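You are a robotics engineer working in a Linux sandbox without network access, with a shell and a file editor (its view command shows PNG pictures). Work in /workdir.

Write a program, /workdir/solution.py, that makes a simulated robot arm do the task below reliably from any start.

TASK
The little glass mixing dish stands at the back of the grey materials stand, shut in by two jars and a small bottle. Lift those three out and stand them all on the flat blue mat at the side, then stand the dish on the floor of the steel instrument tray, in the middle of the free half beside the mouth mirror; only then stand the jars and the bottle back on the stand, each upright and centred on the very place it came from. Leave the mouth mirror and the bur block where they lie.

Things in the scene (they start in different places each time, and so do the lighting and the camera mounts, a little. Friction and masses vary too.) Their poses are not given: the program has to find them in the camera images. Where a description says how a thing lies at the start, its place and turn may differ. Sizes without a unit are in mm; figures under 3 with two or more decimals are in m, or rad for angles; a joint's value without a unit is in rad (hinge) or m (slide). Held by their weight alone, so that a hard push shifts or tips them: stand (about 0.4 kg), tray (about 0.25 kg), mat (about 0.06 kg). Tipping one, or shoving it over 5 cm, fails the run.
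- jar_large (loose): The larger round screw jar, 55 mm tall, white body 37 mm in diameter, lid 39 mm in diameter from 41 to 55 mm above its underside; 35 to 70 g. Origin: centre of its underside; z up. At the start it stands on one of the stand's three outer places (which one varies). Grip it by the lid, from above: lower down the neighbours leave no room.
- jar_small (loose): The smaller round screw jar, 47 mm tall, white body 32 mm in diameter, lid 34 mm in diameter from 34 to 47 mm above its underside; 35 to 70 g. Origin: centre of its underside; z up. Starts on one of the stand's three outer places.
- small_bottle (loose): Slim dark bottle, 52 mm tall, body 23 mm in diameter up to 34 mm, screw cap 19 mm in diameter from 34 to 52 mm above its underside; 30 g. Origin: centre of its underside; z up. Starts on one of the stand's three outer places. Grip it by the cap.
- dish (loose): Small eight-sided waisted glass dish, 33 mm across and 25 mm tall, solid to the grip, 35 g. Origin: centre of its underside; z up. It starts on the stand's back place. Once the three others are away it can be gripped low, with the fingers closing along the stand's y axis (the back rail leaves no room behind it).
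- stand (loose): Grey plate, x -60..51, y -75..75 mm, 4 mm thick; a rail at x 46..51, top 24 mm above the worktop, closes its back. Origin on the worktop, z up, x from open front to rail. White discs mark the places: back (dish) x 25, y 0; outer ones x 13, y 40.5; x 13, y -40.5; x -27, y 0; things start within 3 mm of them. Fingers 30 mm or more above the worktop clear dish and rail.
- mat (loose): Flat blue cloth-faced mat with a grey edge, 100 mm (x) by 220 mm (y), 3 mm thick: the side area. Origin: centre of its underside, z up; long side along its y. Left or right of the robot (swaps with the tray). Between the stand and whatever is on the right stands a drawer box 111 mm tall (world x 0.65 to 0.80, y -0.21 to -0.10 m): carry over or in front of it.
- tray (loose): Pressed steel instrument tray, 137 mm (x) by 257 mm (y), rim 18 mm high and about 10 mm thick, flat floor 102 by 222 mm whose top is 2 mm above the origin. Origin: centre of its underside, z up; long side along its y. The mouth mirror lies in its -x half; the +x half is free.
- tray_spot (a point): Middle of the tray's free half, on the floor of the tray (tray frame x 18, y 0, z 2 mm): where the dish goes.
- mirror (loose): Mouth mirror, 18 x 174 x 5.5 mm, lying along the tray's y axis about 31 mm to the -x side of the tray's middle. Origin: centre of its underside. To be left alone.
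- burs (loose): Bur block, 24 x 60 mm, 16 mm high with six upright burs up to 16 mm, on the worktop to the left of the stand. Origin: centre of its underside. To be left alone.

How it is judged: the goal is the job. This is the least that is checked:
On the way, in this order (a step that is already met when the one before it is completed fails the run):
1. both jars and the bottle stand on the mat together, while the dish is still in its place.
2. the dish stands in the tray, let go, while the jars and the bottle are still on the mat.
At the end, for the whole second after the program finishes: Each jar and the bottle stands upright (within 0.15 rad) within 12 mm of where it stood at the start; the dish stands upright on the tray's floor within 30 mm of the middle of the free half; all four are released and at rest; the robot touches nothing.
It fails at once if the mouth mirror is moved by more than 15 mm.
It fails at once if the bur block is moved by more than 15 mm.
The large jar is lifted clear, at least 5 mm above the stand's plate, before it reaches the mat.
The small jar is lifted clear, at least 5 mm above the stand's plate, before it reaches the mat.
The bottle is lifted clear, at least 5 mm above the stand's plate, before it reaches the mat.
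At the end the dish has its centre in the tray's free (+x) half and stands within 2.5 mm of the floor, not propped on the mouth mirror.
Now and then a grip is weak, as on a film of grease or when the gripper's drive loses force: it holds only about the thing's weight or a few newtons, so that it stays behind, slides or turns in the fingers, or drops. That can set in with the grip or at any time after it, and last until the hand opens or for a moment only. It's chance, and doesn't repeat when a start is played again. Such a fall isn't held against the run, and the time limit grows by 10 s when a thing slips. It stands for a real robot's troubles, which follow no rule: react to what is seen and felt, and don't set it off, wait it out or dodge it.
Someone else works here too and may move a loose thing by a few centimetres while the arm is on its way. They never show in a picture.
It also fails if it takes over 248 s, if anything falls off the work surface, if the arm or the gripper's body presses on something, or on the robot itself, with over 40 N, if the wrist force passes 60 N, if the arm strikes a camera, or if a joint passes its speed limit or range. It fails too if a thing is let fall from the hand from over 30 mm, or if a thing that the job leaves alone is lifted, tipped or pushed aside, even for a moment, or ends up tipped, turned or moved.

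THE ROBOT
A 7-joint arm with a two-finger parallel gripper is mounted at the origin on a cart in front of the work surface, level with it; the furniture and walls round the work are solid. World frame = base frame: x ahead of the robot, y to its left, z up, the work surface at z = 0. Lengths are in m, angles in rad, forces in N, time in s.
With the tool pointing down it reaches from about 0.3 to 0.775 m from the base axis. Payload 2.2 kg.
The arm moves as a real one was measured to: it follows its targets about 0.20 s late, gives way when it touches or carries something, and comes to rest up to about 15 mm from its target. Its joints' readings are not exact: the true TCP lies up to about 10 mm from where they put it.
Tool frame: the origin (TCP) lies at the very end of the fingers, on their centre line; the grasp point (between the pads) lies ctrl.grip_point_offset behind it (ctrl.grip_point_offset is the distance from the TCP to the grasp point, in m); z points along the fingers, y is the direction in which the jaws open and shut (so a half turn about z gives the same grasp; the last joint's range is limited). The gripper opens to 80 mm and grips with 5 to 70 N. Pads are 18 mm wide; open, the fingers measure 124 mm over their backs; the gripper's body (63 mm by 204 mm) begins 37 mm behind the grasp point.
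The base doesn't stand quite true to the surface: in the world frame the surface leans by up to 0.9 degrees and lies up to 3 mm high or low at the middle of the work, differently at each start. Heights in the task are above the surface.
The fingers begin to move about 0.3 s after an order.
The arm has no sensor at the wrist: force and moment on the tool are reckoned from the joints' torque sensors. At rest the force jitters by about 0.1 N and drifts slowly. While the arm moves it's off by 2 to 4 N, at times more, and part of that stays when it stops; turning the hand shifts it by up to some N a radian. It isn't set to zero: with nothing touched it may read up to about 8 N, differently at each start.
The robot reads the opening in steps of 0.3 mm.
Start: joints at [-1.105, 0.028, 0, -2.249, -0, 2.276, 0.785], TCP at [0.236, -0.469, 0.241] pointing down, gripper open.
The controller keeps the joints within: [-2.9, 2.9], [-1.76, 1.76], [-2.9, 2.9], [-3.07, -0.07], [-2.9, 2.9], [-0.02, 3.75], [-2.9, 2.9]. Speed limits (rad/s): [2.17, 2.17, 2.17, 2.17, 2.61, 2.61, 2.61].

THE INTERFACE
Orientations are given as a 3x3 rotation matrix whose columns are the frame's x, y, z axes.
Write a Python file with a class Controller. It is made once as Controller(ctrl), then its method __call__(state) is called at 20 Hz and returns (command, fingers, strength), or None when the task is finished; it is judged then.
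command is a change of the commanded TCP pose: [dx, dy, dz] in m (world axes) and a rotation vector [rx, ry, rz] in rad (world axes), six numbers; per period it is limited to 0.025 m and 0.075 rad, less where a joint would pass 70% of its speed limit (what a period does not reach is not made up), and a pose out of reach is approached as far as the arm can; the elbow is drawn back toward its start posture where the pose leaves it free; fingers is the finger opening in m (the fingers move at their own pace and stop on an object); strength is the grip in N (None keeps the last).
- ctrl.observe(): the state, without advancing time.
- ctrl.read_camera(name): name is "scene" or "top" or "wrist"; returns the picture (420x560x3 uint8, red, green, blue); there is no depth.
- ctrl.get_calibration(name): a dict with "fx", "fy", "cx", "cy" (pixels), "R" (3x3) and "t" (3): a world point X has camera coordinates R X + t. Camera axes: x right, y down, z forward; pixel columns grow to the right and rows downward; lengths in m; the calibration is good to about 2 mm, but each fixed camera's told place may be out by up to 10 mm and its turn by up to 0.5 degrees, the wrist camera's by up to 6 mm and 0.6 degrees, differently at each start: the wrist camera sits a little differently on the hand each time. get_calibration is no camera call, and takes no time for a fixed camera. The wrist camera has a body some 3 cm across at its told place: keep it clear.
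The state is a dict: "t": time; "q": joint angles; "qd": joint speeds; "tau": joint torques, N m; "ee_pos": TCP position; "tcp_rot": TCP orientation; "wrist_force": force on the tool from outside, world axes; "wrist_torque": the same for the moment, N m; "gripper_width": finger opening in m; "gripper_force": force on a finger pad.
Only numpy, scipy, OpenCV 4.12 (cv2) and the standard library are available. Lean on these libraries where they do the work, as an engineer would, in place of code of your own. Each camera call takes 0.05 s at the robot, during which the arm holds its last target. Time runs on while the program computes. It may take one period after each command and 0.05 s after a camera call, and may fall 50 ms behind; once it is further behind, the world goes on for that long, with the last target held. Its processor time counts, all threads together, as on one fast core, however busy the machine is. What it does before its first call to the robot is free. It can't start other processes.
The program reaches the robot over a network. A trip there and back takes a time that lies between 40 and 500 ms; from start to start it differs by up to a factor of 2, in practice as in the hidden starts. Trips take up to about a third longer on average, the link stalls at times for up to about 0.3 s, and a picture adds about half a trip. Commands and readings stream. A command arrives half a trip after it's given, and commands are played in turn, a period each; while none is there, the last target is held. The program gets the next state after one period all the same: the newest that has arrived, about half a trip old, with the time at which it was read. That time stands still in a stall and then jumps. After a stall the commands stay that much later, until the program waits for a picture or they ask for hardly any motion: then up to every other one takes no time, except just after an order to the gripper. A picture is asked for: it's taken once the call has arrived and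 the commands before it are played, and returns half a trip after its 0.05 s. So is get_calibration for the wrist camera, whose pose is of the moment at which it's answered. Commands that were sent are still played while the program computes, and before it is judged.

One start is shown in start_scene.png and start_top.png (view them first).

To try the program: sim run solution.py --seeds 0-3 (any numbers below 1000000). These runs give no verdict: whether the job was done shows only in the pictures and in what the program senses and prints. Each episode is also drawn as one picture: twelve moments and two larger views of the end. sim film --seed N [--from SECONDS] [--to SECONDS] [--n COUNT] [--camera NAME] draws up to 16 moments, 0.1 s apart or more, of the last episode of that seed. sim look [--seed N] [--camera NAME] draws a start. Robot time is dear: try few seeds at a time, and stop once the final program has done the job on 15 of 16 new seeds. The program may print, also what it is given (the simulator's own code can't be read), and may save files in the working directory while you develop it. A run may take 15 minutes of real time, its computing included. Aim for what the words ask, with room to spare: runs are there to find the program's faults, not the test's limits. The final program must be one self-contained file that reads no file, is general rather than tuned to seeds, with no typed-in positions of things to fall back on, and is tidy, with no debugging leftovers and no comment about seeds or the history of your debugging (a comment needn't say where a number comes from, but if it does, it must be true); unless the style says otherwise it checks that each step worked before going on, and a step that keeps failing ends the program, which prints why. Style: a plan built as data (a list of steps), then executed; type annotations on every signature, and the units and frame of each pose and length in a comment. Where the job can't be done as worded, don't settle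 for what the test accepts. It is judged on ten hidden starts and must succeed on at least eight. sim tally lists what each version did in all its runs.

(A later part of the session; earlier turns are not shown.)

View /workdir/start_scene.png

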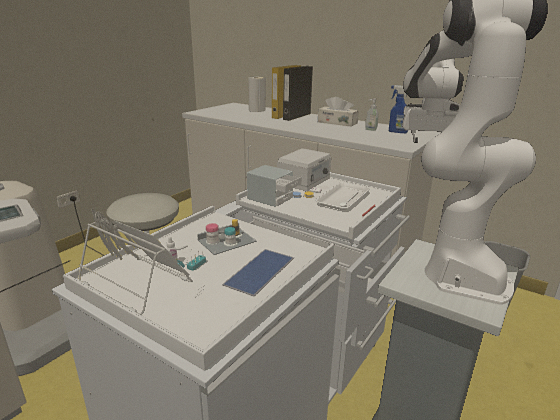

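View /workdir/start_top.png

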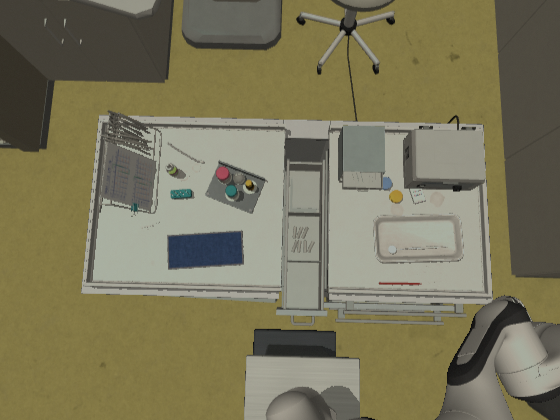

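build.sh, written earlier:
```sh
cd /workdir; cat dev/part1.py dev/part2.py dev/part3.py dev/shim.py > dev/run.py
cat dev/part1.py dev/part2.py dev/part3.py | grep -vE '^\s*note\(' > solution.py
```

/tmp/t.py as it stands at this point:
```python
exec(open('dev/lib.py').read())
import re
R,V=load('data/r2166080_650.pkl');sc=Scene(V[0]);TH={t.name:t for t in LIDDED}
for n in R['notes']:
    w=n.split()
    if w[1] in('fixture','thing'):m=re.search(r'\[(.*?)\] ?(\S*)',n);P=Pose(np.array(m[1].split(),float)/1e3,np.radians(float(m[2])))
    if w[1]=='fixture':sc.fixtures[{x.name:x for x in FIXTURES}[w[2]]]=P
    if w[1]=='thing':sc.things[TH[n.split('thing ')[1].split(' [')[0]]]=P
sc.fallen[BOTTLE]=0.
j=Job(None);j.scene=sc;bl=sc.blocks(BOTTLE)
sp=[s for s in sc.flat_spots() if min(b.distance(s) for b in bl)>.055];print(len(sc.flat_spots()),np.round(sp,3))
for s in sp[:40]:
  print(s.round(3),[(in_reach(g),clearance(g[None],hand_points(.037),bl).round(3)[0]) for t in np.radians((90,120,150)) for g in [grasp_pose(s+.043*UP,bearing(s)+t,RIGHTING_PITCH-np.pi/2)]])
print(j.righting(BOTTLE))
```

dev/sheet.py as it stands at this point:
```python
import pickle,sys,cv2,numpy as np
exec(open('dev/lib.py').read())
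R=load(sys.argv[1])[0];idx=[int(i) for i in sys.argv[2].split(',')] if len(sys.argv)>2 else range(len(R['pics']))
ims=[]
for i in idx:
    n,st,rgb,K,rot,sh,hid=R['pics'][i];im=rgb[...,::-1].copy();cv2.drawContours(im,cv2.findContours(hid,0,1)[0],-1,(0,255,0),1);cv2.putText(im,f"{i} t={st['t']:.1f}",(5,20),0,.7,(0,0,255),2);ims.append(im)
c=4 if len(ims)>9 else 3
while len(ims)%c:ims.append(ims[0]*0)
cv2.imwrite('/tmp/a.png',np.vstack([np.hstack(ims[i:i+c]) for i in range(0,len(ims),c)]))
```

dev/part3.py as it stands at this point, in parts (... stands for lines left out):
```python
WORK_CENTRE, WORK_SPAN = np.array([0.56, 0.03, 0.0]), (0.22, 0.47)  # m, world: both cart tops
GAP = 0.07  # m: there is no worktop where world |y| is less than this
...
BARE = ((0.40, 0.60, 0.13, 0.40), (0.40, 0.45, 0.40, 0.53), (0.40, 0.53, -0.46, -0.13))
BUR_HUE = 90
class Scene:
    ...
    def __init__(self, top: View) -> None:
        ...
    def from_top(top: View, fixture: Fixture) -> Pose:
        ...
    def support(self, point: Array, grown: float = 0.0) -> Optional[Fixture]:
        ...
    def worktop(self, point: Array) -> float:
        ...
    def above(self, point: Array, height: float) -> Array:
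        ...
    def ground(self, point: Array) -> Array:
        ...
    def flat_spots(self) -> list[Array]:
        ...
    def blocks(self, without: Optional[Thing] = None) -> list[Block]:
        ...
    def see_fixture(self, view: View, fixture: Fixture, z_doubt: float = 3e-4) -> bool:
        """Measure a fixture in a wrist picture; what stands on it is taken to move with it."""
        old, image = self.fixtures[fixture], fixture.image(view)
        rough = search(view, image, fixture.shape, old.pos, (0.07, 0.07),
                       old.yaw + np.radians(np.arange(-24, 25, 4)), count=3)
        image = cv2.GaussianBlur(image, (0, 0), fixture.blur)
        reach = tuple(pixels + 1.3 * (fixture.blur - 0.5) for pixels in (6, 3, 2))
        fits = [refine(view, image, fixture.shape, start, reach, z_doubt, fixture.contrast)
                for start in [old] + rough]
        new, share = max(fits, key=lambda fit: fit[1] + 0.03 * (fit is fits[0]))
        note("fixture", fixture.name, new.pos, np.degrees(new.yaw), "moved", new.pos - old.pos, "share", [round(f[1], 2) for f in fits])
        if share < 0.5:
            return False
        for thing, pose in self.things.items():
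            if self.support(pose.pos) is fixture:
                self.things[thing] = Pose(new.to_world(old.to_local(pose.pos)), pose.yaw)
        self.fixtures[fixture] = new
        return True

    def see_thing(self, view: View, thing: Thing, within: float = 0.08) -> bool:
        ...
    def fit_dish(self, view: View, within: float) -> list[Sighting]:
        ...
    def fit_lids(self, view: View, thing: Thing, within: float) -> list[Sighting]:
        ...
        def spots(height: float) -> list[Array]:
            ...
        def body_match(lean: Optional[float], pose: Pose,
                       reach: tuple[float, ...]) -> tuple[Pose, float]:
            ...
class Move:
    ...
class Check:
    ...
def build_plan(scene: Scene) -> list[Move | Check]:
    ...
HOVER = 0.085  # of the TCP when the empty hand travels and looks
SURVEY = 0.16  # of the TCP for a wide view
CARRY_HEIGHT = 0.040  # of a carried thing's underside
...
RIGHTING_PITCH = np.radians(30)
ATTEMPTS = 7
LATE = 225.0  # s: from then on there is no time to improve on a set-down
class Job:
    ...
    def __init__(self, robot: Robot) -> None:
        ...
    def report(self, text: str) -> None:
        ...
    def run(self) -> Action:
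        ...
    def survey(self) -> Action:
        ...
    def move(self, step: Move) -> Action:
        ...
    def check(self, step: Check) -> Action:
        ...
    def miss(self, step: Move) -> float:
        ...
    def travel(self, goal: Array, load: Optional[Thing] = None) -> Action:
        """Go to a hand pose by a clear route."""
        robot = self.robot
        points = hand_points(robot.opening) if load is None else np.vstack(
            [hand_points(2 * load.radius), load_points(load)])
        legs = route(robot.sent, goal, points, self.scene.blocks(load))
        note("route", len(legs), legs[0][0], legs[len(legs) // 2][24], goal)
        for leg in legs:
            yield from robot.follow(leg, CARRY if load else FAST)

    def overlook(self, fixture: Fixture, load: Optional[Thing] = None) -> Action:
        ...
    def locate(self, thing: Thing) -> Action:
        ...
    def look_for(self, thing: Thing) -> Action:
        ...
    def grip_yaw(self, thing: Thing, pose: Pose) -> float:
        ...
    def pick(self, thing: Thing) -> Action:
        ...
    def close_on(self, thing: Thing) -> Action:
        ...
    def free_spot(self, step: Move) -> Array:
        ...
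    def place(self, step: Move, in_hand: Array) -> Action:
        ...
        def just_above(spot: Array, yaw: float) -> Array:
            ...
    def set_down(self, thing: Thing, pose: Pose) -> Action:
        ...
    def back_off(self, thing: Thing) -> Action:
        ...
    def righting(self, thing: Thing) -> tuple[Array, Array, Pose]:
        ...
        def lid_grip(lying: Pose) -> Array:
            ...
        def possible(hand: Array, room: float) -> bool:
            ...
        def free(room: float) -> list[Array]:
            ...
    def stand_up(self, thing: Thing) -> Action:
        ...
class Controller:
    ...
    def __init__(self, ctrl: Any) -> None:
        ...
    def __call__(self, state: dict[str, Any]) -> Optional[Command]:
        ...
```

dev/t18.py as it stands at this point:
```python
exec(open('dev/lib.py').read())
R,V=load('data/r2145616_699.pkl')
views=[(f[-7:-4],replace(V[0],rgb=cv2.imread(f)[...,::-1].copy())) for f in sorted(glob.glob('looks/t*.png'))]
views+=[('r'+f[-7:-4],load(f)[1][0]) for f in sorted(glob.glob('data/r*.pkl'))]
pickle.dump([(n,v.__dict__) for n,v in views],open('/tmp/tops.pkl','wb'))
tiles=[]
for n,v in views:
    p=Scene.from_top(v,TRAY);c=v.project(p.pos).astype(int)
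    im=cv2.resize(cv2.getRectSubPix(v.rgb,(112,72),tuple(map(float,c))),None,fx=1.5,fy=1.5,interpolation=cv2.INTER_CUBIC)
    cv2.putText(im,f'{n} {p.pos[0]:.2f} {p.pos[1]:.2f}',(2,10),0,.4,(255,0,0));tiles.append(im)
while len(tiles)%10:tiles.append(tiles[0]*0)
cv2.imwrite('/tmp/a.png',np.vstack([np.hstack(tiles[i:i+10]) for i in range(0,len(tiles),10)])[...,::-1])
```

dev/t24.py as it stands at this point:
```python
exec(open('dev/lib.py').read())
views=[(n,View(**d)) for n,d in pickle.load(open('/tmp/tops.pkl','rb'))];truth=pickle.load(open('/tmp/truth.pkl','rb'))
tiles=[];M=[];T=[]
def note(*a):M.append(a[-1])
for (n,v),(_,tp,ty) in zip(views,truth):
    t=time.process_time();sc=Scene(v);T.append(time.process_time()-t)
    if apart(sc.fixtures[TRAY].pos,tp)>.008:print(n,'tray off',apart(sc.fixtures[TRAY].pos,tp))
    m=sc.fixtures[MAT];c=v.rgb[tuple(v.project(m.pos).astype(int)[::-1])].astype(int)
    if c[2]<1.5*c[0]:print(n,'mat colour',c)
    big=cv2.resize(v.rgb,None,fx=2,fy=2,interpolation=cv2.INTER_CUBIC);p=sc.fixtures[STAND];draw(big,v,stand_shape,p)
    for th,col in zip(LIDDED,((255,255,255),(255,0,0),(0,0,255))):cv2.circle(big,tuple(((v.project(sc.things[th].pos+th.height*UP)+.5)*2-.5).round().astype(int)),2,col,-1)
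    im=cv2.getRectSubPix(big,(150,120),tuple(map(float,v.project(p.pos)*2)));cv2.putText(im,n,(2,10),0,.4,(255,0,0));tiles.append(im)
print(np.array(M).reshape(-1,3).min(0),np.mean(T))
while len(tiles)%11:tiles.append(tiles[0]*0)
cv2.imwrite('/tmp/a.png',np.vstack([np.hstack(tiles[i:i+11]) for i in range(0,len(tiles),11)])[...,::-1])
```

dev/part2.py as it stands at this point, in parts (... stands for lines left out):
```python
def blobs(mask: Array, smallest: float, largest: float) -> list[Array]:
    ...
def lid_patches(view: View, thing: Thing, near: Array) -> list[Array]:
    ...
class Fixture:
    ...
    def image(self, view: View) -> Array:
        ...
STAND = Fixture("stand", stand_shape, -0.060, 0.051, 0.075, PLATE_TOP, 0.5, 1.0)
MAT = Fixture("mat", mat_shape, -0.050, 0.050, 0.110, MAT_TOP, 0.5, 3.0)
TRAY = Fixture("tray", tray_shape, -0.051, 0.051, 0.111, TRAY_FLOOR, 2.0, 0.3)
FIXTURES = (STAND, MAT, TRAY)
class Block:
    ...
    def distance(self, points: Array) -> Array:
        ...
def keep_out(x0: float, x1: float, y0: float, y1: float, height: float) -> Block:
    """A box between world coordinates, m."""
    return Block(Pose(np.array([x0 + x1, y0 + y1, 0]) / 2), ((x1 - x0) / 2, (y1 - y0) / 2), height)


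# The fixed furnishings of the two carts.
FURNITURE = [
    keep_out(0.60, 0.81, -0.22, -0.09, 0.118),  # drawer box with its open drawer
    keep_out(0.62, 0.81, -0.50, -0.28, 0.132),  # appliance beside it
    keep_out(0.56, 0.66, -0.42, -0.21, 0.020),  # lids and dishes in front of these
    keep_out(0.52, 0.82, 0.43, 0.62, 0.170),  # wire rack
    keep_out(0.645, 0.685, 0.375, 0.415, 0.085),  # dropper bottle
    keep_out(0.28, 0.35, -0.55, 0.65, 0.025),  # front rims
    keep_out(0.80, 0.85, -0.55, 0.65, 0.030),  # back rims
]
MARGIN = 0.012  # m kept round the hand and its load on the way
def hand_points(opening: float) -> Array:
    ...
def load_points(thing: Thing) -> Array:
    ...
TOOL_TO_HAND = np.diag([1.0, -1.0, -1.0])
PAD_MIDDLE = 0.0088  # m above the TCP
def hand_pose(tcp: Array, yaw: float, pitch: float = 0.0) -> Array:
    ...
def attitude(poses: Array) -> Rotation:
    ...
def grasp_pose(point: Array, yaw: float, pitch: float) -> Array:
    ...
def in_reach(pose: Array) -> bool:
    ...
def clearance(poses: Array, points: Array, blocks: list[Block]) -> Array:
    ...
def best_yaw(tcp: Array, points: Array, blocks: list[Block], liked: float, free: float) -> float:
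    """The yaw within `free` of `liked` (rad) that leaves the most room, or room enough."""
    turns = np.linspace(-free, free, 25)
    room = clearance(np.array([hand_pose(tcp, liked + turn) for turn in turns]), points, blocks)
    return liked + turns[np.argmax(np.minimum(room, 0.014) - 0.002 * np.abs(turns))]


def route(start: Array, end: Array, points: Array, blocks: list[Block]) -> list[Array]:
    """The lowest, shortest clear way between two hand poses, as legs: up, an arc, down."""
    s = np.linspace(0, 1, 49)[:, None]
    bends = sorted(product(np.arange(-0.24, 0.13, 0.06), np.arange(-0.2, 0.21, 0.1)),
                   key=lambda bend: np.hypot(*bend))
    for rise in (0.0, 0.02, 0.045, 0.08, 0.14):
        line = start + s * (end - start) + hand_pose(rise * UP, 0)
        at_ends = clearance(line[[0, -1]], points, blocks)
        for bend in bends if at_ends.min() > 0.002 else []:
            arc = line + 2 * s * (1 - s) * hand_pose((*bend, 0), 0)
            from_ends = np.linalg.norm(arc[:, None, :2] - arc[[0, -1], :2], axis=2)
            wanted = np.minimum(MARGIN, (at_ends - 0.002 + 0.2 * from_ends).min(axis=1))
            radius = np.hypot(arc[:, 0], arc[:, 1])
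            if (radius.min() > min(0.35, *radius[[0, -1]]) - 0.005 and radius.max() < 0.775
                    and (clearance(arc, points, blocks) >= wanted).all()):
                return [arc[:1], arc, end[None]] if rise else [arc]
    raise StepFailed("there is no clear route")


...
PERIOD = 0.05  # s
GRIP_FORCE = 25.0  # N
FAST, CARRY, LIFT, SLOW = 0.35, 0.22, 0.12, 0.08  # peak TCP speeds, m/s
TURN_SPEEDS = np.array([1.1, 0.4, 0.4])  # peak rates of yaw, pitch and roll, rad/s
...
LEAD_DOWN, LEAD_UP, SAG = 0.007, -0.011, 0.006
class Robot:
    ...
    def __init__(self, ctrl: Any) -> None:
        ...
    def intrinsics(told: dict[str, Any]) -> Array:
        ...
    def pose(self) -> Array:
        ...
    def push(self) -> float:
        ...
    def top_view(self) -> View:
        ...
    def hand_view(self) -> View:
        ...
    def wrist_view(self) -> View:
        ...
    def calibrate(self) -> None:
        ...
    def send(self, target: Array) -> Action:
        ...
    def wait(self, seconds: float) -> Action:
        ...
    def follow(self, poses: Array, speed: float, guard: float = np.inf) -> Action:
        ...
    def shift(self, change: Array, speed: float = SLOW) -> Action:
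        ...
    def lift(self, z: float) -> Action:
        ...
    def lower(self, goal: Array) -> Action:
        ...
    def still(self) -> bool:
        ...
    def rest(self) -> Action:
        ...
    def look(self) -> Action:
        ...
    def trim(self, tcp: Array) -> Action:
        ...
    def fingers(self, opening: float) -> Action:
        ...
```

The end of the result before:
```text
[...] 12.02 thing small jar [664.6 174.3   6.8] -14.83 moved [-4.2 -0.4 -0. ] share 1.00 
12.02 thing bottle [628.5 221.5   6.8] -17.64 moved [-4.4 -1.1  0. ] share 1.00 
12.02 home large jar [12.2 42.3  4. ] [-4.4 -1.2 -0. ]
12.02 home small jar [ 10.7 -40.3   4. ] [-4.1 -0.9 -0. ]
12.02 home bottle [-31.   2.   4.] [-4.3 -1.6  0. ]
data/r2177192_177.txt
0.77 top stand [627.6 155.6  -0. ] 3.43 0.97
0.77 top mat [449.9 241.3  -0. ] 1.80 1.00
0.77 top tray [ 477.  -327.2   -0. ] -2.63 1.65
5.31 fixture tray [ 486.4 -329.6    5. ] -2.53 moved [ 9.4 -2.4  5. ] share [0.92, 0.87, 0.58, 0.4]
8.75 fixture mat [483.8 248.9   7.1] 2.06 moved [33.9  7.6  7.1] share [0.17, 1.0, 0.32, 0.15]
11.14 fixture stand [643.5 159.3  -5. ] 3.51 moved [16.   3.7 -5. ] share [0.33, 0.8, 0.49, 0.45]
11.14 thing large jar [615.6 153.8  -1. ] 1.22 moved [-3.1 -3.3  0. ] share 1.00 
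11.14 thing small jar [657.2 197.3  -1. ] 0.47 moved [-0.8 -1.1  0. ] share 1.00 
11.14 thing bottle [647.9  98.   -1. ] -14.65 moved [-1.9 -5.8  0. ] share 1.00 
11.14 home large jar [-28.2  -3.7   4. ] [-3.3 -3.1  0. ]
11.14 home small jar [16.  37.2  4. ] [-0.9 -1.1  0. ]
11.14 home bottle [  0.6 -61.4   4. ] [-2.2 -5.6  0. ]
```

```bash
cd /workdir && cat > /tmp/t.py <<'E'
exec(open('dev/lib.py').read())
R,V=load('data/r2177192_177.pkl');v=V[-1];big=cv2.resize(v.rgb,None,fx=3,fy=3,interpolation=cv2.INTER_CUBIC)
draw(big,v,stand_shape,Pose(np.array([.6435,.1593,-.005]),np.radians(3.51)),3)
cv2.imwrite('/tmp/a.png',big[200:1000,300:1400,::-1])
E
python3 /tmp/t.py; for f in data/r*.txt; do grep -h "fixture" $f | awk '$1<15' | sed 's/\[ */[/' | awk '{printf "%s %s %s | ",$3,$6,$(NF-2)$(NF-3)} END{print ""}'; done
```

View /tmp/a.png

```text
mat -4.7] share-4.7] | tray 7.7] share7.7] | stand 3.7] share3.7] | stand 3.4] share-0.3] | 
tray 6.1] share6.1] | mat 7.1] share7.1] | stand 5.5] share5.5] | stand 5.4] share-0.1] | 
tray 3.2] share3.2] | mat 5.2] share5.2] | stand 2.5] share2.5] | stand 3.3] share0.8] | 
tray -1.5] share-1.5] | mat 8.2] share8.2] | stand 7.2] share7.2] | stand 7.5] share0.3] | 
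tray 1.4] share1.5] | mat -1.2] share-1.2] | stand 0.2] share0.2] | stand 0.3] share0.2] | 
tray 0.3] share0.3] | mat 6.9] share6.9] | stand 4.4] share4.4] | stand 4.6] share0.2] | 
tray -1.6] share-1.5] | mat 2. share] | stand 3.1] share3.1] | stand 3.4] share0.3] | 
tray 0.5] share0.5] | mat 5.2] share5.2] | stand 4.6] share4.6] | stand 4.5] share-0.1] | 
tray 0.7] 0.82,[0.72, | mat -1.3] 1.0,[0.39, | stand 0.2] 1.0,[0.43, | stand 0.4] 0.78,[0.78, | 
mat 6.3] 0.99,[0.47, | tray -0.4] 0.75,[0.75, | stand 4.2] 0.87,[0.18, | stand 3.8] 0.71,[0.71, | 
mat -3.3] 1.0,[0.47, | tray -0.1] 0.88,[0.9, | stand 2.6] 0.99,[0.43, | stand 2.9] 0.88,[0.88, | 
mat -3.3] 1.0,[0.47, | tray -0.1] 0.88,[0.89, | stand 2.7] 0.99,[0.43, | stand 2.9] 0.87,[0.87, | 
tray 6. 0.86,[0.9, | mat 5.4] 1.0,[0.32, | stand 5.2] 0.91,[0.38, | stand 6.3] 0.77,[0.76, | 
tray 6. 0.86,[0.9, | mat 5.4] 1.0,[0.32, | stand 5.2] 0.91,[0.38, | stand 6. 0.84,[0.84, | 
mat 0.5] 1.0,[0.0, | tray 3.9] 0.79,[0.94, | stand 6.3] 0.68,[0.24, | stand 6.1] 0.76,[0.61, | 
tray -13.7] 0.37,[0.25, | tray -4.6] 0.56,[0.46, | mat 2.4] 1.0,[0.37, | stand 2.8] 0.94,[0.94, | 
tray -1.6] 0.78,[0.6, | mat 8.2] 1.0,[0.4, | stand 4.6] 0.89,[0.87, | 
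tray -3.8] 0.83,[0.47, | mat 2.5] 1.0,[0.37, | stand 2.8] 0.94,[0.94, | 
tray 5. 0.87,[0.92, | mat 7.1] 1.0,[0.17, | stand -5. 0.8,[0.33, | 
tray -0.4] 0.81,[0.62, | mat 3.7] 1.0,[0.0, | stand 4.7] 0.88,[0.74, | 
tray 0. 0.78,[0.55, | mat 0.8] 0.99,[0.0, | stand 3. 0.82,[0.51, | 
tray 4.4] 0.93,[0.93, | mat 3.6] 1.0,[0.0, | stand 2.3] 0.93,[0.38, |
```

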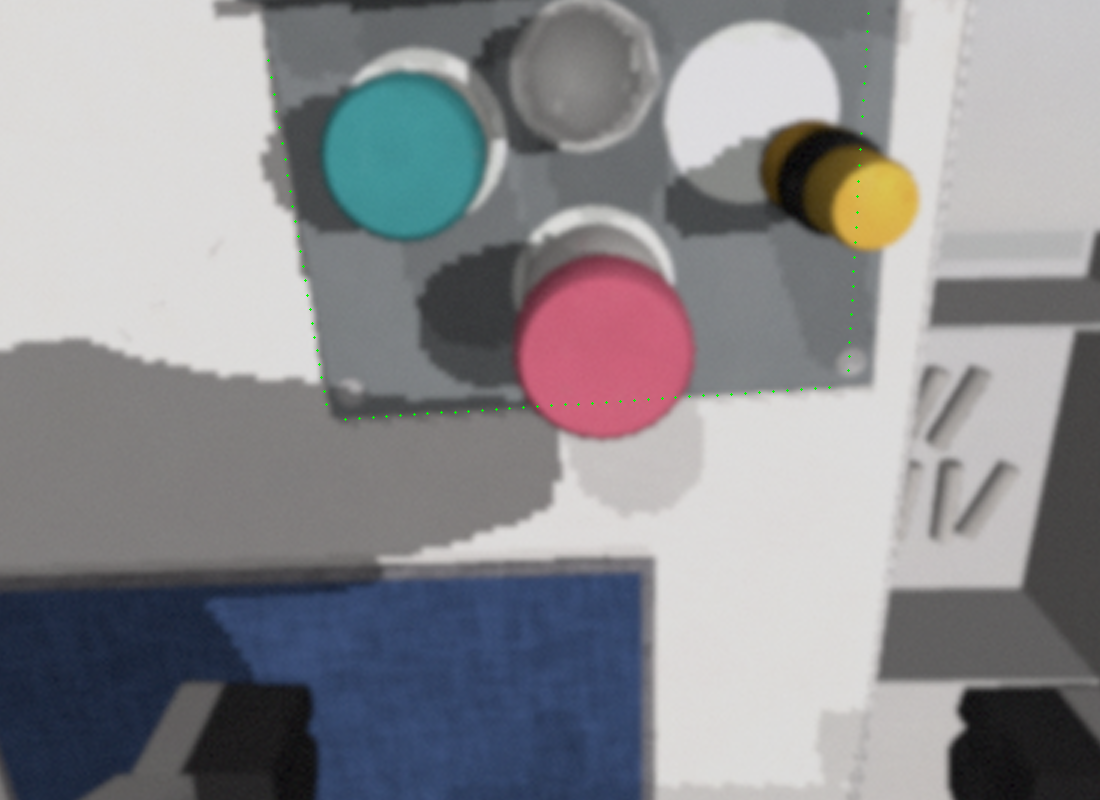

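```bash
cd /workdir && python3 - <<'E'
def sub(f,a,b):
    s=open(f).read();assert s.count(a)==1,(f,a,s.count(a));open(f,'w').write(s.replace(a,b))
f='dev/part3.py'
sub(f,'''        fits = [refine(view, image, fixture.shape, start, reach, z_doubt, fixture.contrast)
                for start in [old] + rough]
        new, share = max(fits, key=lambda fit: fit[1] + 0.03 * (fit is fits[0]))
''','''
        def fit_from(start: Pose) -> tuple[Pose, float]:
            return refine(view, image, fixture.shape, start, reach, z_doubt, fixture.contrast)

        fits = [fit_from(start) for start in [old] + rough]
        if z_doubt > 0.005:  # try the best one nearer to the camera and farther from it
            best, _ = max(fits, key=lambda fit: fit[1])
            ray = (view.eye - best.pos) / (view.eye - best.pos)[2]
            fits += [fit_from(Pose(best.pos + rise * ray, best.yaw)) for rise in (-0.008, 0.008, 0.014)]
        new, share = max(fits, key=lambda fit: fit[1] + 0.03 * (fit is fits[0]))
''')
E
cat > dev/t25.py <<'E'
exec(open('dev/lib.py').read())
import re
FX={x.name:x for x in FIXTURES}
for f in sorted(glob.glob('data/r*.pkl')):
    R,V=load(f);sc=Scene(V[0]);out=[];seen=set()
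    for n in R['notes']:
        w=n.split()
        if w[1]=='PIC':pic=int(w[2])
        if w[1]=='fixture' and w[2] not in seen:
            seen.add(w[2]);L=[]
            def note(*a):L.append(a)
            P=np.array(re.search(r'\[(.*?)\]',n)[1].split(),float)/1e3
            sc.see_fixture(V[pic],FX[w[2]],.01);a=L[-1];out.append(f"{w[2]} z{a[2][2]*1e3:.1f} d{np.round((a[2]-P)*1e3).astype(int)} {max(a[-1])}")
            def note(*a):pass
    print(f[-7:-4],' | '.join(sorted(out)))
E
python3 dev/t25.py
```

```text
868 mat z-1.9 d[1 0 3] 1.0 | stand z3.8 d[0 0 0] 0.87 | tray z2.0 d[-1  0 -6] 0.94
906 mat z6.8 d[0 0 0] 1.0 | stand z5.5 d[0 0 0] 0.89 | tray z6.3 d[0 0 0] 0.85
318 mat z5.1 d[0 0 0] 1.0 | stand z2.5 d[0 0 0] 0.89 | tray z2.7 d[ 0  0 -1] 0.88
699 mat z7.9 d[0 0 0] 1.0 | stand z7.3 d[0 0 0] 0.88 | tray z0.5 d[ 0 -2  2] 0.77
725 mat z-1.2 d[0 0 0] 1.0 | stand z0.2 d[0 0 0] 0.99 | tray z0.6 d[ 6  0 -1] 0.82
319 mat z6.9 d[0 0 0] 1.0 | stand z4.4 d[0 0 0] 0.88 | tray z0.4 d[0 0 0] 0.88
851 mat z2.0 d[0 0 0] 1.0 | stand z3.1 d[0 0 0] 0.9 | tray z4.4 d[ 0 -4  6] 0.87
820 mat z5.2 d[0 0 0] 1.0 | stand z4.6 d[0 0 0] 0.88 | tray z0.5 d[0 0 0] 0.84
725 mat z-1.3 d[0 0 0] 1.0 | stand z0.2 d[0 0 0] 1.0 | tray z0.7 d[0 0 0] 0.83
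955 mat z6.3 d[0 0 0] 0.99 | stand z4.2 d[0 0 0] 0.87 | tray z-0.4 d[0 0 0] 0.75
816 mat z-3.3 d[0 0 0] 1.0 | stand z2.6 d[0 0 0] 0.99 | tray z-0.1 d[0 0 0] 0.9
795 mat z-3.3 d[0 0 0] 1.0 | stand z2.7 d[0 0 0] 0.99 | tray z-0.1 d[0 0 0] 0.89
980 mat z5.4 d[0 0 0] 1.0 | stand z5.2 d[0 0 0] 0.91 | tray z6.0 d[0 0 0] 0.9
650 mat z5.4 d[0 0 0] 1.0 | stand z5.2 d[0 0 0] 0.91 | tray z6.0 d[0 0 0] 0.9
846 mat z0.5 d[0 0 0] 1.0 | stand z6.3 d[0 0 0] 0.68 | tray z3.9 d[0 0 0] 0.94
933 mat z2.4 d[0 0 0] 1.0 | stand z2.8 d[0 0 0] 0.94 | tray z-7.1 d[-108   81    7] 0.88
853 mat z8.2 d[0 0 0] 1.0 | stand z4.6 d[0 0 0] 0.89 | tray z-1.6 d[0 0 0] 0.78
725 mat z2.5 d[0 0 0] 1.0 | stand z2.8 d[0 0 0] 0.94 | tray z-3.8 d[0 0 0] 0.83
177 mat z7.1 d[0 0 0] 1.0 | stand z-5.0 d[0 0 0] 0.8 | tray z5.0 d[0 0 0] 0.92
028 mat z3.7 d[0 0 0] 1.0 | stand z4.7 d[0 0 0] 0.9 | tray z-0.4 d[0 0 0] 0.81
958 mat z0.8 d[0 0 0] 0.99 | stand z3.1 d[0 0 0] 0.83 | tray z0.0 d[0 0 0] 0.78
292 mat z3.6 d[0 0 0] 1.0 | stand z2.3 d[0 0 0] 0.93 | tray z4.4 d[0 0 0] 0.93
```

```bash
cd /workdir && cat > /tmp/t.py <<'E'
exec(open('dev/lib.py').read())
R,V=load('data/r2177192_177.pkl');v=V[-1];big=cv2.resize(v.rgb,None,fx=3,fy=3,interpolation=cv2.INTER_CUBIC)
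im=cv2.GaussianBlur(v.shade(),(0,0),.5);b=np.array([.6435,.1593,-.005]);ray=(v.eye-b)/(v.eye-b)[2]
draw(big,v,stand_shape,Pose(b,np.radians(3.51)),3)
for dz in(0,.008,.014):
  for dy in(0,-.003):
    p,s=refine(v,im,stand_shape,Pose(b+dz*ray+(0,dy,0),np.radians(3.51)),(6,3,2),.01,1);print(dz,dy,p.pos.round(4),np.degrees(p.yaw),s,edge_match(v,v.slopes(),stand_shape,p,0))
draw(big,v,stand_shape,p,3,(255,0,0))
cv2.imwrite('/tmp/a.png',big[0:750,400:1400,::-1])
E
python3 /tmp/t.py
```

View /tmp/a.png

```text
0 0 [ 0.6435  0.1591 -0.0049] 3.525049907845476 0.7333333333333333 0.6878180175071883
0 -0.003 [ 0.6435  0.1591 -0.005 ] 3.5237361715264375 0.7416666666666667 0.6884043898865099
0.008 0 [ 0.6435  0.1592 -0.005 ] 3.511934854826524 0.8166666666666667 0.6876046721106958
0.008 -0.003 [0.6433 0.1557 0.0046] 3.534223029261511 0.6166666666666667 0.7047225629012158
0.014 0 [0.6433 0.1557 0.0048] 3.525075607142448 0.6 0.7003836866076454
0.014 -0.003 [0.6433 0.1557 0.0048] 3.5295657915490914 0.6 0.7005989553933517
```

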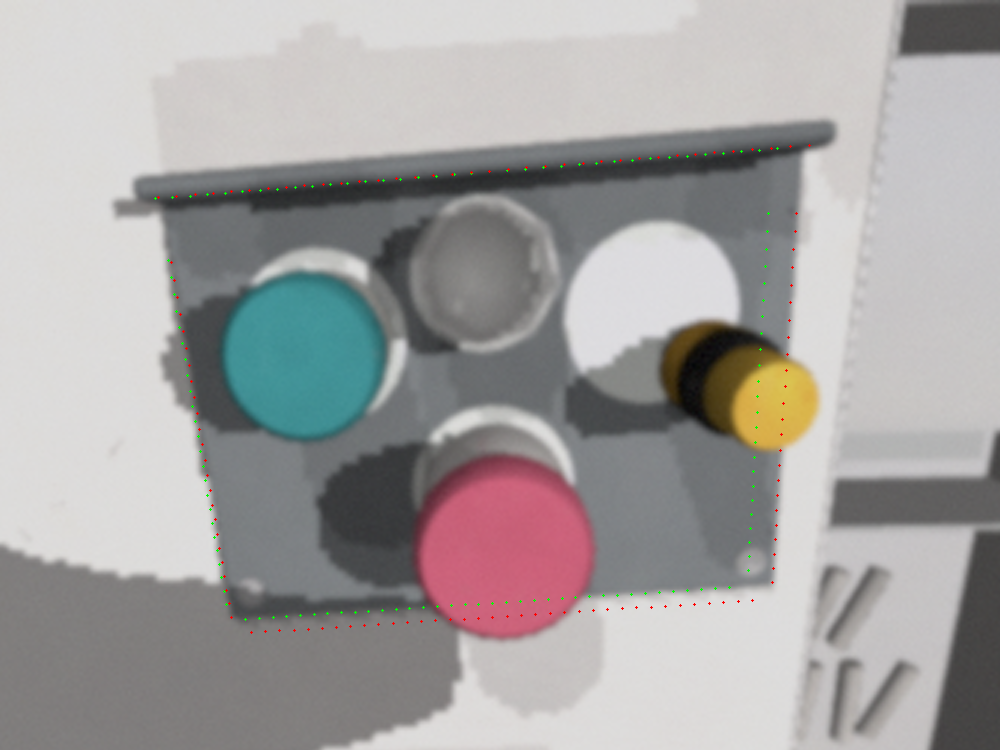

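```bash
cd /workdir && python3 - <<'E'
f='dev/part3.py'
s=open(f).read();a=s.index('        rough = search(view, image, fixture.shape, old.pos, (0.07');b=s.index('        new, share = max(fits, key=lambda fit: fit[1] + 0.03')
s=s[:a]+'''        turns, starts = old.yaw + np.radians(np.arange(-24, 25, 4)), [old]
        for rise in (-0.007, 0.0, 0.007) if z_doubt > 0.005 else (0.0,):
            starts += search(view, image, fixture.shape, old.pos + rise * UP, (0.07, 0.07), turns, count=3)
        image = cv2.GaussianBlur(image, (0, 0), fixture.blur)
        reach = tuple(pixels + 1.3 * (fixture.blur - 0.5) for pixels in (6, 3, 2))
        fits = [refine(view, image, fixture.shape, start, reach, z_doubt, fixture.contrast)
                for start in starts]
'''+s[b:]
open(f,'w').write(s)
E
time python3 dev/t25.py
```

```text
868 mat z-1.9 d[1 0 3] 1.0 | stand z3.8 d[0 0 0] 0.87 | tray z2.0 d[-1  0 -6] 0.94
906 mat z6.8 d[0 0 0] 1.0 | stand z5.5 d[0 0 0] 0.9 | tray z5.9 d[0 0 0] 0.87
318 mat z5.1 d[0 0 0] 1.0 | stand z2.5 d[0 0 0] 0.89 | tray z2.6 d[ 0  0 -1] 0.88
699 mat z7.9 d[0 0 0] 1.0 | stand z7.3 d[0 0 0] 0.88 | tray z0.5 d[ 0 -2  2] 0.77
725 mat z-1.2 d[0 0 0] 1.0 | stand z0.2 d[0 0 0] 0.99 | tray z0.6 d[ 6  0 -1] 0.82
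319 mat z6.9 d[0 0 0] 1.0 | stand z4.4 d[0 0 0] 0.88 | tray z0.3 d[0 0 0] 0.88
851 mat z2.0 d[0 0 0] 1.0 | stand z3.1 d[0 0 0] 0.9 | tray z4.3 d[ 0 -3  6] 0.88
820 mat z5.2 d[0 0 0] 1.0 | stand z4.6 d[0 0 0] 0.88 | tray z0.4 d[0 0 0] 0.84
725 mat z-1.3 d[0 0 0] 1.0 | stand z0.2 d[0 0 0] 1.0 | tray z0.7 d[0 0 0] 0.83
955 mat z6.3 d[0 0 0] 1.0 | stand z4.1 d[0 0 0] 0.88 | tray z-0.4 d[0 0 0] 0.75
816 mat z-3.3 d[0 0 0] 1.0 | stand z2.6 d[0 0 0] 0.99 | tray z-0.1 d[0 0 0] 0.9
795 mat z-3.3 d[0 0 0] 1.0 | stand z2.7 d[0 0 0] 0.99 | tray z-0.1 d[0 0 0] 0.89
980 mat z5.4 d[0 0 0] 1.0 | stand z5.2 d[0 0 0] 0.91 | tray z6.0 d[0 0 0] 0.9
650 mat z5.4 d[0 0 0] 1.0 | stand z5.2 d[0 0 0] 0.91 | tray z6.0 d[0 0 0] 0.9
846 mat z0.5 d[0 0 0] 1.0 | stand z5.5 d[ 4  0 -1] 0.89 | tray z3.9 d[0 0 0] 0.94
933 mat z2.4 d[0 0 0] 1.0 | stand z2.8 d[0 0 0] 0.94 | tray z-7.1 d[-108   81    7] 0.88
853 mat z8.2 d[0 0 0] 1.0 | stand z4.6 d[0 0 0] 0.89 | tray z-1.6 d[0 0 0] 0.78
725 mat z2.5 d[0 0 0] 1.0 | stand z2.8 d[0 0 0] 0.94 | tray z-3.8 d[0 0 0] 0.83
177 mat z7.1 d[0 0 0] 1.0 | stand z5.8 d[ 4 -3 11] 0.86 | tray z5.0 d[0 0 0] 0.92
028 mat z3.7 d[0 0 0] 1.0 | stand z4.7 d[0 0 0] 0.9 | tray z0.3 d[0 0 1] 0.85
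958 mat z0.8 d[0 0 0] 0.99 | stand z3.0 d[0 0 0] 0.83 | tray z0.0 d[0 0 0] 0.79
292 mat z3.6 d[0 0 0] 1.0 | stand z2.3 d[0 0 0] 0.93 | tray z4.4 d[0 0 0] 0.93

real	0m33.990s
user	0m34.170s
sys	0m0.289s
```

```bash
cd /workdir && cat > dev/t26.py <<'E'
exec(open('dev/lib.py').read())
import re
for f in sorted(glob.glob('data/r*.pkl'))[2:15]:
    R,V=load(f);out=[]
    for n in R['notes']:
        w=n.split()
        if w[1]=='PIC':pic=int(w[2])
        if w[1]=='fixture' and w[2]=='stand':
            m=re.search(r'\[(.*?)\] ?(\S*)',n);P=Pose(np.array(m[1].split(),float)/1e3,np.radians(float(m[2])));v=V[pic]
            im=cv2.GaussianBlur(v.shade(),(0,0),.5)
            F=[refine(v,im,stand_shape,Pose(P.to_world(np.array([d,0,0])),P.yaw),(6,3,2),3e-4,1) for d in(0,-.004,.004)]
            alt=[(round(P.to_local(p.pos)[0]*1e3),round(s,2)) for p,s in F[1:] if apart(p.pos,P.pos)>.0015 and s>F[0][1]-.12]
            if alt:out.append((pic,round(F[0][1],2),alt))
    print(f[-7:-4],out)
E
python3 dev/t26.py
```

```text
318 []
699 [(38, 0.46, [(-5, 0.38)])]
725 []
319 [(38, 0.72, [(-7, 0.63)]), (39, 0.7, [(-7, 0.62)])]
851 [(41, 0.71, [(-6, 0.61)])]
820 []
725 []
955 []
816 []
795 []
980 []
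650 []
846 [(4, 0.68, [(4, 0.89)])]
```

```bash
cd /workdir && cat > /tmp/t.py <<'E'
exec(open('dev/lib.py').read())
R,V=load('data/r2170625_933.pkl')
def tri(obs):
    A=[];b=[]
    for v,p in obs:
        d=v.rot.T@np.linalg.solve(v.lens,[*p,1.]);d/=np.linalg.norm(d);M=np.eye(3)-np.outer(d,d);A.append(M);b.append(M@v.eye)
    return np.linalg.lstsq(np.vstack(A),np.concatenate(b),rcond=None)[0].round(3)
print('bar left',tri([(V[2],(271,132)),(V[3],(333,58))]),'bar right',tri([(V[2],(364,130)),(V[3],(420,55))]),'knob',tri([(V[2],(380,128)),(V[3],(440,69))]))
for z in(.11,.12,.13):print('top edge',z,V[2].on_plane(np.array([280,105.]),z).round(3),V[3].on_plane(np.array([280,5.]),z).round(3))
print('foot',V[3].on_plane(np.array([200,47.]),0).round(3))
views=[(n,View(**d)) for n,d in pickle.load(open('/tmp/tops.pkl','rb'))];truth=pickle.load(open('/tmp/truth.pkl','rb'))
sc=Scene(views[0][1]);j=Job(None);j.scene=sc;out=[];sc.things={};sc.burs=[]
for n,p,y in truth:
    sc.fixtures[TRAY]=Pose(p,y);sc.fixtures[MAT]=Pose(np.array([.47,-np.sign(p[1])*.3,0]));s=sc.fixtures[TRAY].to_world(TRAY_SPOT);yaw=j.grip_yaw(DISH,Pose(s))
    h=hand_pose(s+.008*UP,yaw)[None];out.append((clearance(h,hand_points(DISH.opening),FURNITURE)[0].round(3),clearance(h,hand_points(DISH.opening),sc.blocks())[0].round(3),n,p[:2].round(3).tolist(),round(yaw-y,2)))
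for o in sorted(out)[:14]:print(o)
print(np.round([o[-1] for o in out],1))
E
python3 /tmp/t.py
```

```text
bar left [ 0.634 -0.376  0.112] bar right [ 0.634 -0.419  0.098] knob [ 0.63  -0.438  0.075]
top edge 0.11 [ 0.645 -0.381  0.11 ] [ 0.653 -0.354  0.11 ]
top edge 0.12 [ 0.646 -0.38   0.12 ] [ 0.651 -0.354  0.12 ]
top edge 0.13 [ 0.646 -0.38   0.13 ] [ 0.649 -0.354  0.13 ]
foot [ 0.646 -0.298 -0.   ]
(np.float64(-0.012), np.float64(-0.012), '231', [0.507, -0.182], np.float64(0.6))
(np.float64(-0.004), np.float64(-0.004), 't27', [0.498, -0.191], np.float64(-0.55))
(np.float64(-0.002), np.float64(-0.002), '208', [0.512, -0.214], np.float64(-0.55))
(np.float64(0.0), np.float64(0.0), 't12', [0.504, -0.208], np.float64(-0.4))
(np.float64(0.002), np.float64(0.002), 't10', [0.52, -0.295], np.float64(0.15))
(np.float64(0.003), np.float64(0.003), 't23', [0.496, -0.201], np.float64(-0.5))
(np.float64(0.004), np.float64(0.004), '217', [0.517, -0.293], np.float64(0.25))
(np.float64(0.005), np.float64(0.005), 't24', [0.525, -0.256], np.float64(0.05))
(np.float64(0.006), np.float64(0.006), 't13', [0.507, -0.319], np.float64(0.45))
(np.float64(0.007), np.float64(0.007), '201', [0.449, 0.397], np.float64(-0.1))
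(np.float64(0.009), np.float64(0.009), '102', [0.508, -0.329], np.float64(0.35))
(np.float64(0.009), np.float64(0.009), 't20', [0.509, -0.304], np.float64(0.35))
(np.float64(0.01), np.float64(0.007), '202', [0.488, -0.209], np.float64(0.45))
(np.float64(0.01), np.float64(0.009), '212', [0.493, -0.233], np.float64(-0.4))
[ 0.2  0.4  0.  -0.4  0.4  0.   0.   0.   0.   0.   0.   0.4  0.  -0.1
  0.4  0.   0.   0.   0.   0.2 -0.6  0.   0.  -0.   0.  -0.4  0.   0.
  0.   0.   0.2  0.3 -0.2  0.  -0.2  0.   0.   0.   0.   0.   0.   0.
  0.   0.  -0.5  0.   0.6  0.   0.   0.3  0.   0.   0.   0.   0.   0.
  0.   0.   0.   0.  -0.2  0.   0.   0.   0.   0.  -0.6 -0.3  0.   0.
  0.2  0.   0.   0.  -0.4  0.   0.2  0.   0.2 -0.2  0.   0.   0.   0.
  0.   0.   0.   0.   0.2]
```

```bash
cd /workdir && cat > /tmp/t.py <<'E'
exec(open('dev/lib.py').read())
import glob
c=[]
for f in sorted(glob.glob('data/r*.pkl')):
    R,V=load(f)
    for i,v in enumerate(V[1:],1):
        p=v.project(np.array([.62,-.155,.04]));d=(v.rot@np.array([.62,-.155,.04])+v.shift)[2]
        if 60<p[0]<500 and 40<p[1]<330 and d>0:c.append((f,i,v))
print([(f[-7:-4],i,v.eye.round(2).tolist()) for f,i,v in c])
T=[]
for f,i,v in [c[k] for k in np.linspace(0,len(c)-1,6).astype(int)]:
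    im=v.rgb.copy()
    for z,col in((0,(255,0,0)),(.04,(0,255,0)),(.08,(0,0,255)),(.118,(255,0,255))):
        cv2.polylines(im,[v.project(np.array([[.65,-.22,z],[.6,-.22,z],[.6,-.09,z],[.65,-.09,z]])).round().astype(np.int32)],False,col)
    T.append(im)
cv2.imwrite('/tmp/a.png',np.vstack([np.hstack(T[:3]),np.hstack(T[3:])])[...,::-1])
E
python3 /tmp/t.py
```

View /tmp/a.png

```text
[('906', 30, [0.6, -0.24, 0.18]), ('725', 26, [0.69, -0.16, 0.25]), ('725', 31, [0.68, -0.16, 0.25]), ('955', 20, [0.68, -0.16, 0.26]), ('955', 21, [0.68, -0.16, 0.26])]
```

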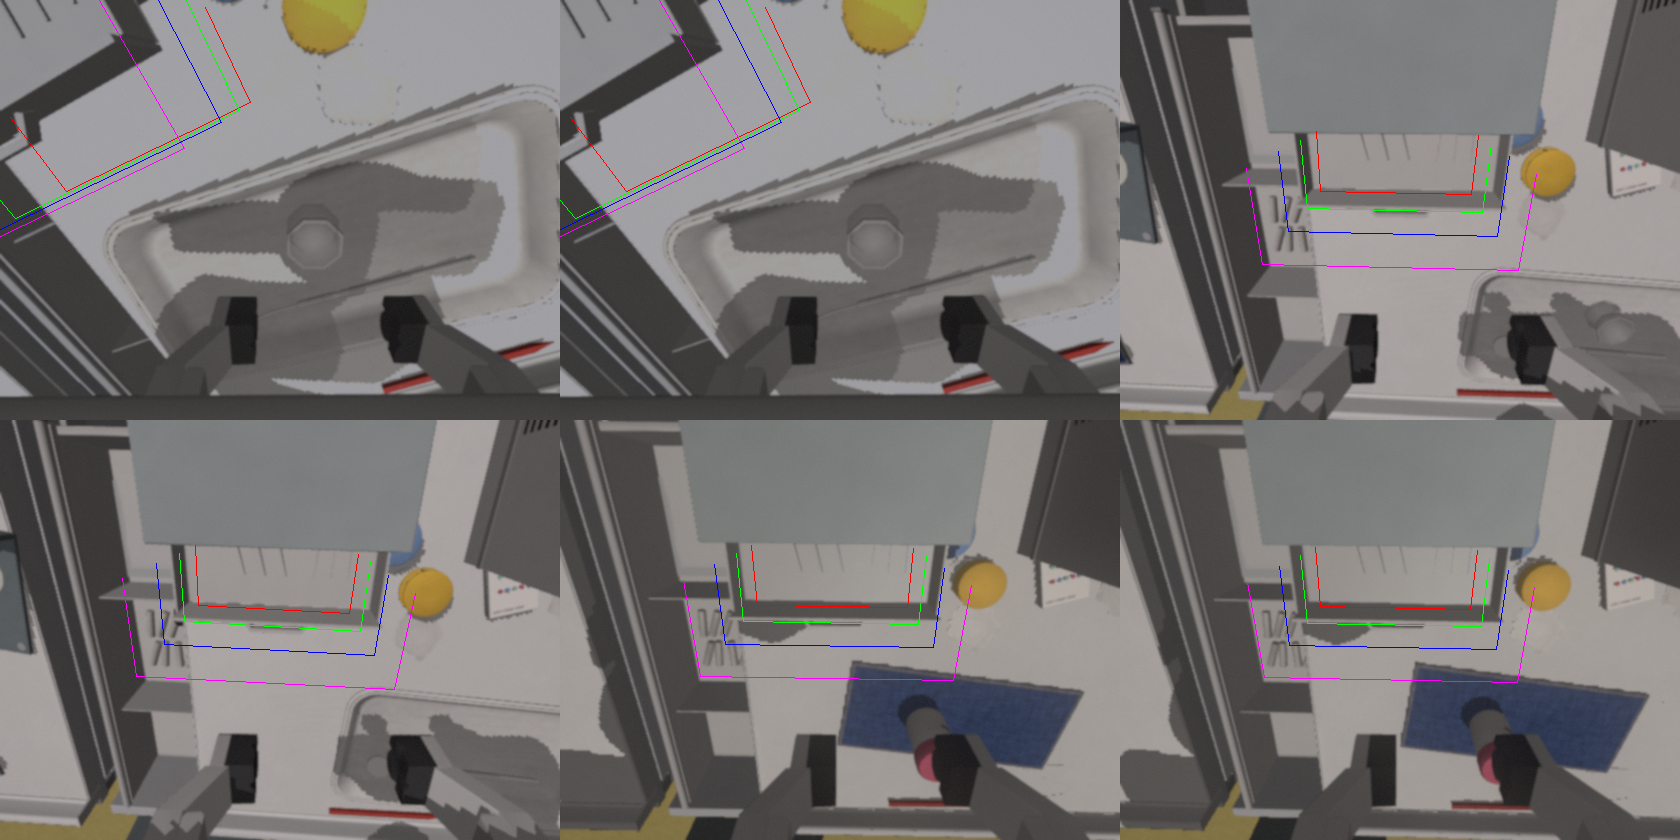

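```bash
cd /workdir && python3 - <<'E'
def sub(f,a,b):
    s=open(f).read();assert s.count(a)==1,(f,a,s.count(a));open(f,'w').write(s.replace(a,b))
f='dev/part2.py'
s=open(f).read();a=s.index('    """The yaw within `free`');b=s.index('def route(')
s=s[:a]+'''    """The yaw within `free` of `liked` (rad) that leaves the most room, or room enough.

    Where none leaves any, the same grips with the camera on the other side count too.
    """
    turns = np.linspace(-free, free, 25)
    yaws = liked + np.concatenate([turns, turns + np.pi])
    cost = 0.002 * np.abs(np.tile(turns, 2)) + np.repeat([0, 0.012], 25) + (yaws - bearing(tcp) > 3.35)
    room = clearance(np.array([hand_pose(tcp, yaw) for yaw in yaws]), points, blocks)
    return yaws[np.argmax(np.minimum(room, 0.014) - cost)]


'''+s[b:]
open(f,'w').write(s)
sub(f,'keep_out(0.60, 0.81, -0.22, -0.09, 0.118)','keep_out(0.605, 0.81, -0.22, -0.09, 0.118)')
sub('dev/part3.py','''        legs = route(robot.sent, goal, points, self.scene.blocks(load))
''','''        blocks = self.scene.blocks(load)
        if clearance(goal[None], points, blocks)[0] < -0.02:
            raise StepFailed("there is no room for the hand where it has to go")
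        legs = route(robot.sent, goal, points, blocks)
''')
E
sh dev/build.sh; python3 - <<'E'
exec(open('dev/lib.py').read())
views=[(n,View(**d)) for n,d in pickle.load(open('/tmp/tops.pkl','rb'))]
out=[];low=[]
for n,v in views:
    sc=Scene(v);j=Job(None);j.scene=sc;plan=build_plan(sc);at=hand_pose(sc.fixtures[STAND].pos+.16*UP,0);worst=(1,'');rises=0
    for st in plan:
        if not isinstance(st,Move):continue
        th=st.thing
        for phase in(0,1):
            p=sc.things.pop(th) if phase==0 else Pose(j.free_spot(st))
            y=j.grip_yaw(th,p);pts=hand_points(th.opening)
            c=clearance(hand_pose(p.pos+th.grip_height*UP,y)[None],pts,sc.blocks(th))[0]
            worst=min(worst,(round(c,3),th.name,st.fixture.name,phase))
            if y-.5*bearing(p.pos)>1.7:out.append((n,th.name,st.fixture.name,phase,round(y,2)))
            h=hand_pose(sc.above(p.pos,HOVER if phase==0 else .04+th.grip_height),y)
            try:rises+=len(route(at,h,pts if phase==0 else np.vstack([hand_points(2*th.radius),load_points(th)]),sc.blocks(th)))>1
            except StepFailed:print('no route',n,th.name,phase)
            at=h if phase==0 else hand_pose(sc.above(p.pos,HOVER),y)
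            if phase==0:at=hand_pose(sc.above(p.pos,.04+th.grip_height),y)
        sc.things[th]=p
    low.append((worst,n,rises))
print(out);print(sorted(low)[:10]);print(np.bincount([l[2] for l in low]))
E
```

```text
[('208', 'dish', 'tray', 1, np.float64(2.93)), ('231', 'dish', 'tray', 1, np.float64(2.99)), ('t27', 'dish', 'tray', 1, np.float64(2.98))]
[((np.float64(-0.001), 'dish', 'tray', 0), 't32', 2), ((np.float64(0.002), 'dish', 'tray', 1), 't10', 1), ((np.float64(0.004), 'dish', 'tray', 1), '217', 1), ((np.float64(0.004), 'dish', 'tray', 1), 't12', 1), ((np.float64(0.004), 'dish', 'tray', 1), 't23', 1), ((np.float64(0.005), 'dish', 'tray', 1), 't24', 1), ((np.float64(0.006), 'dish', 'tray', 0), 'r318', 1), ((np.float64(0.006), 'dish', 'tray', 1), 't13', 1), ((np.float64(0.007), 'bottle', 'mat', 1), '242', 7), ((np.float64(0.007), 'dish', 'tray', 1), '201', 1)]
[ 0 58 23  5  1  0  1  1]
```

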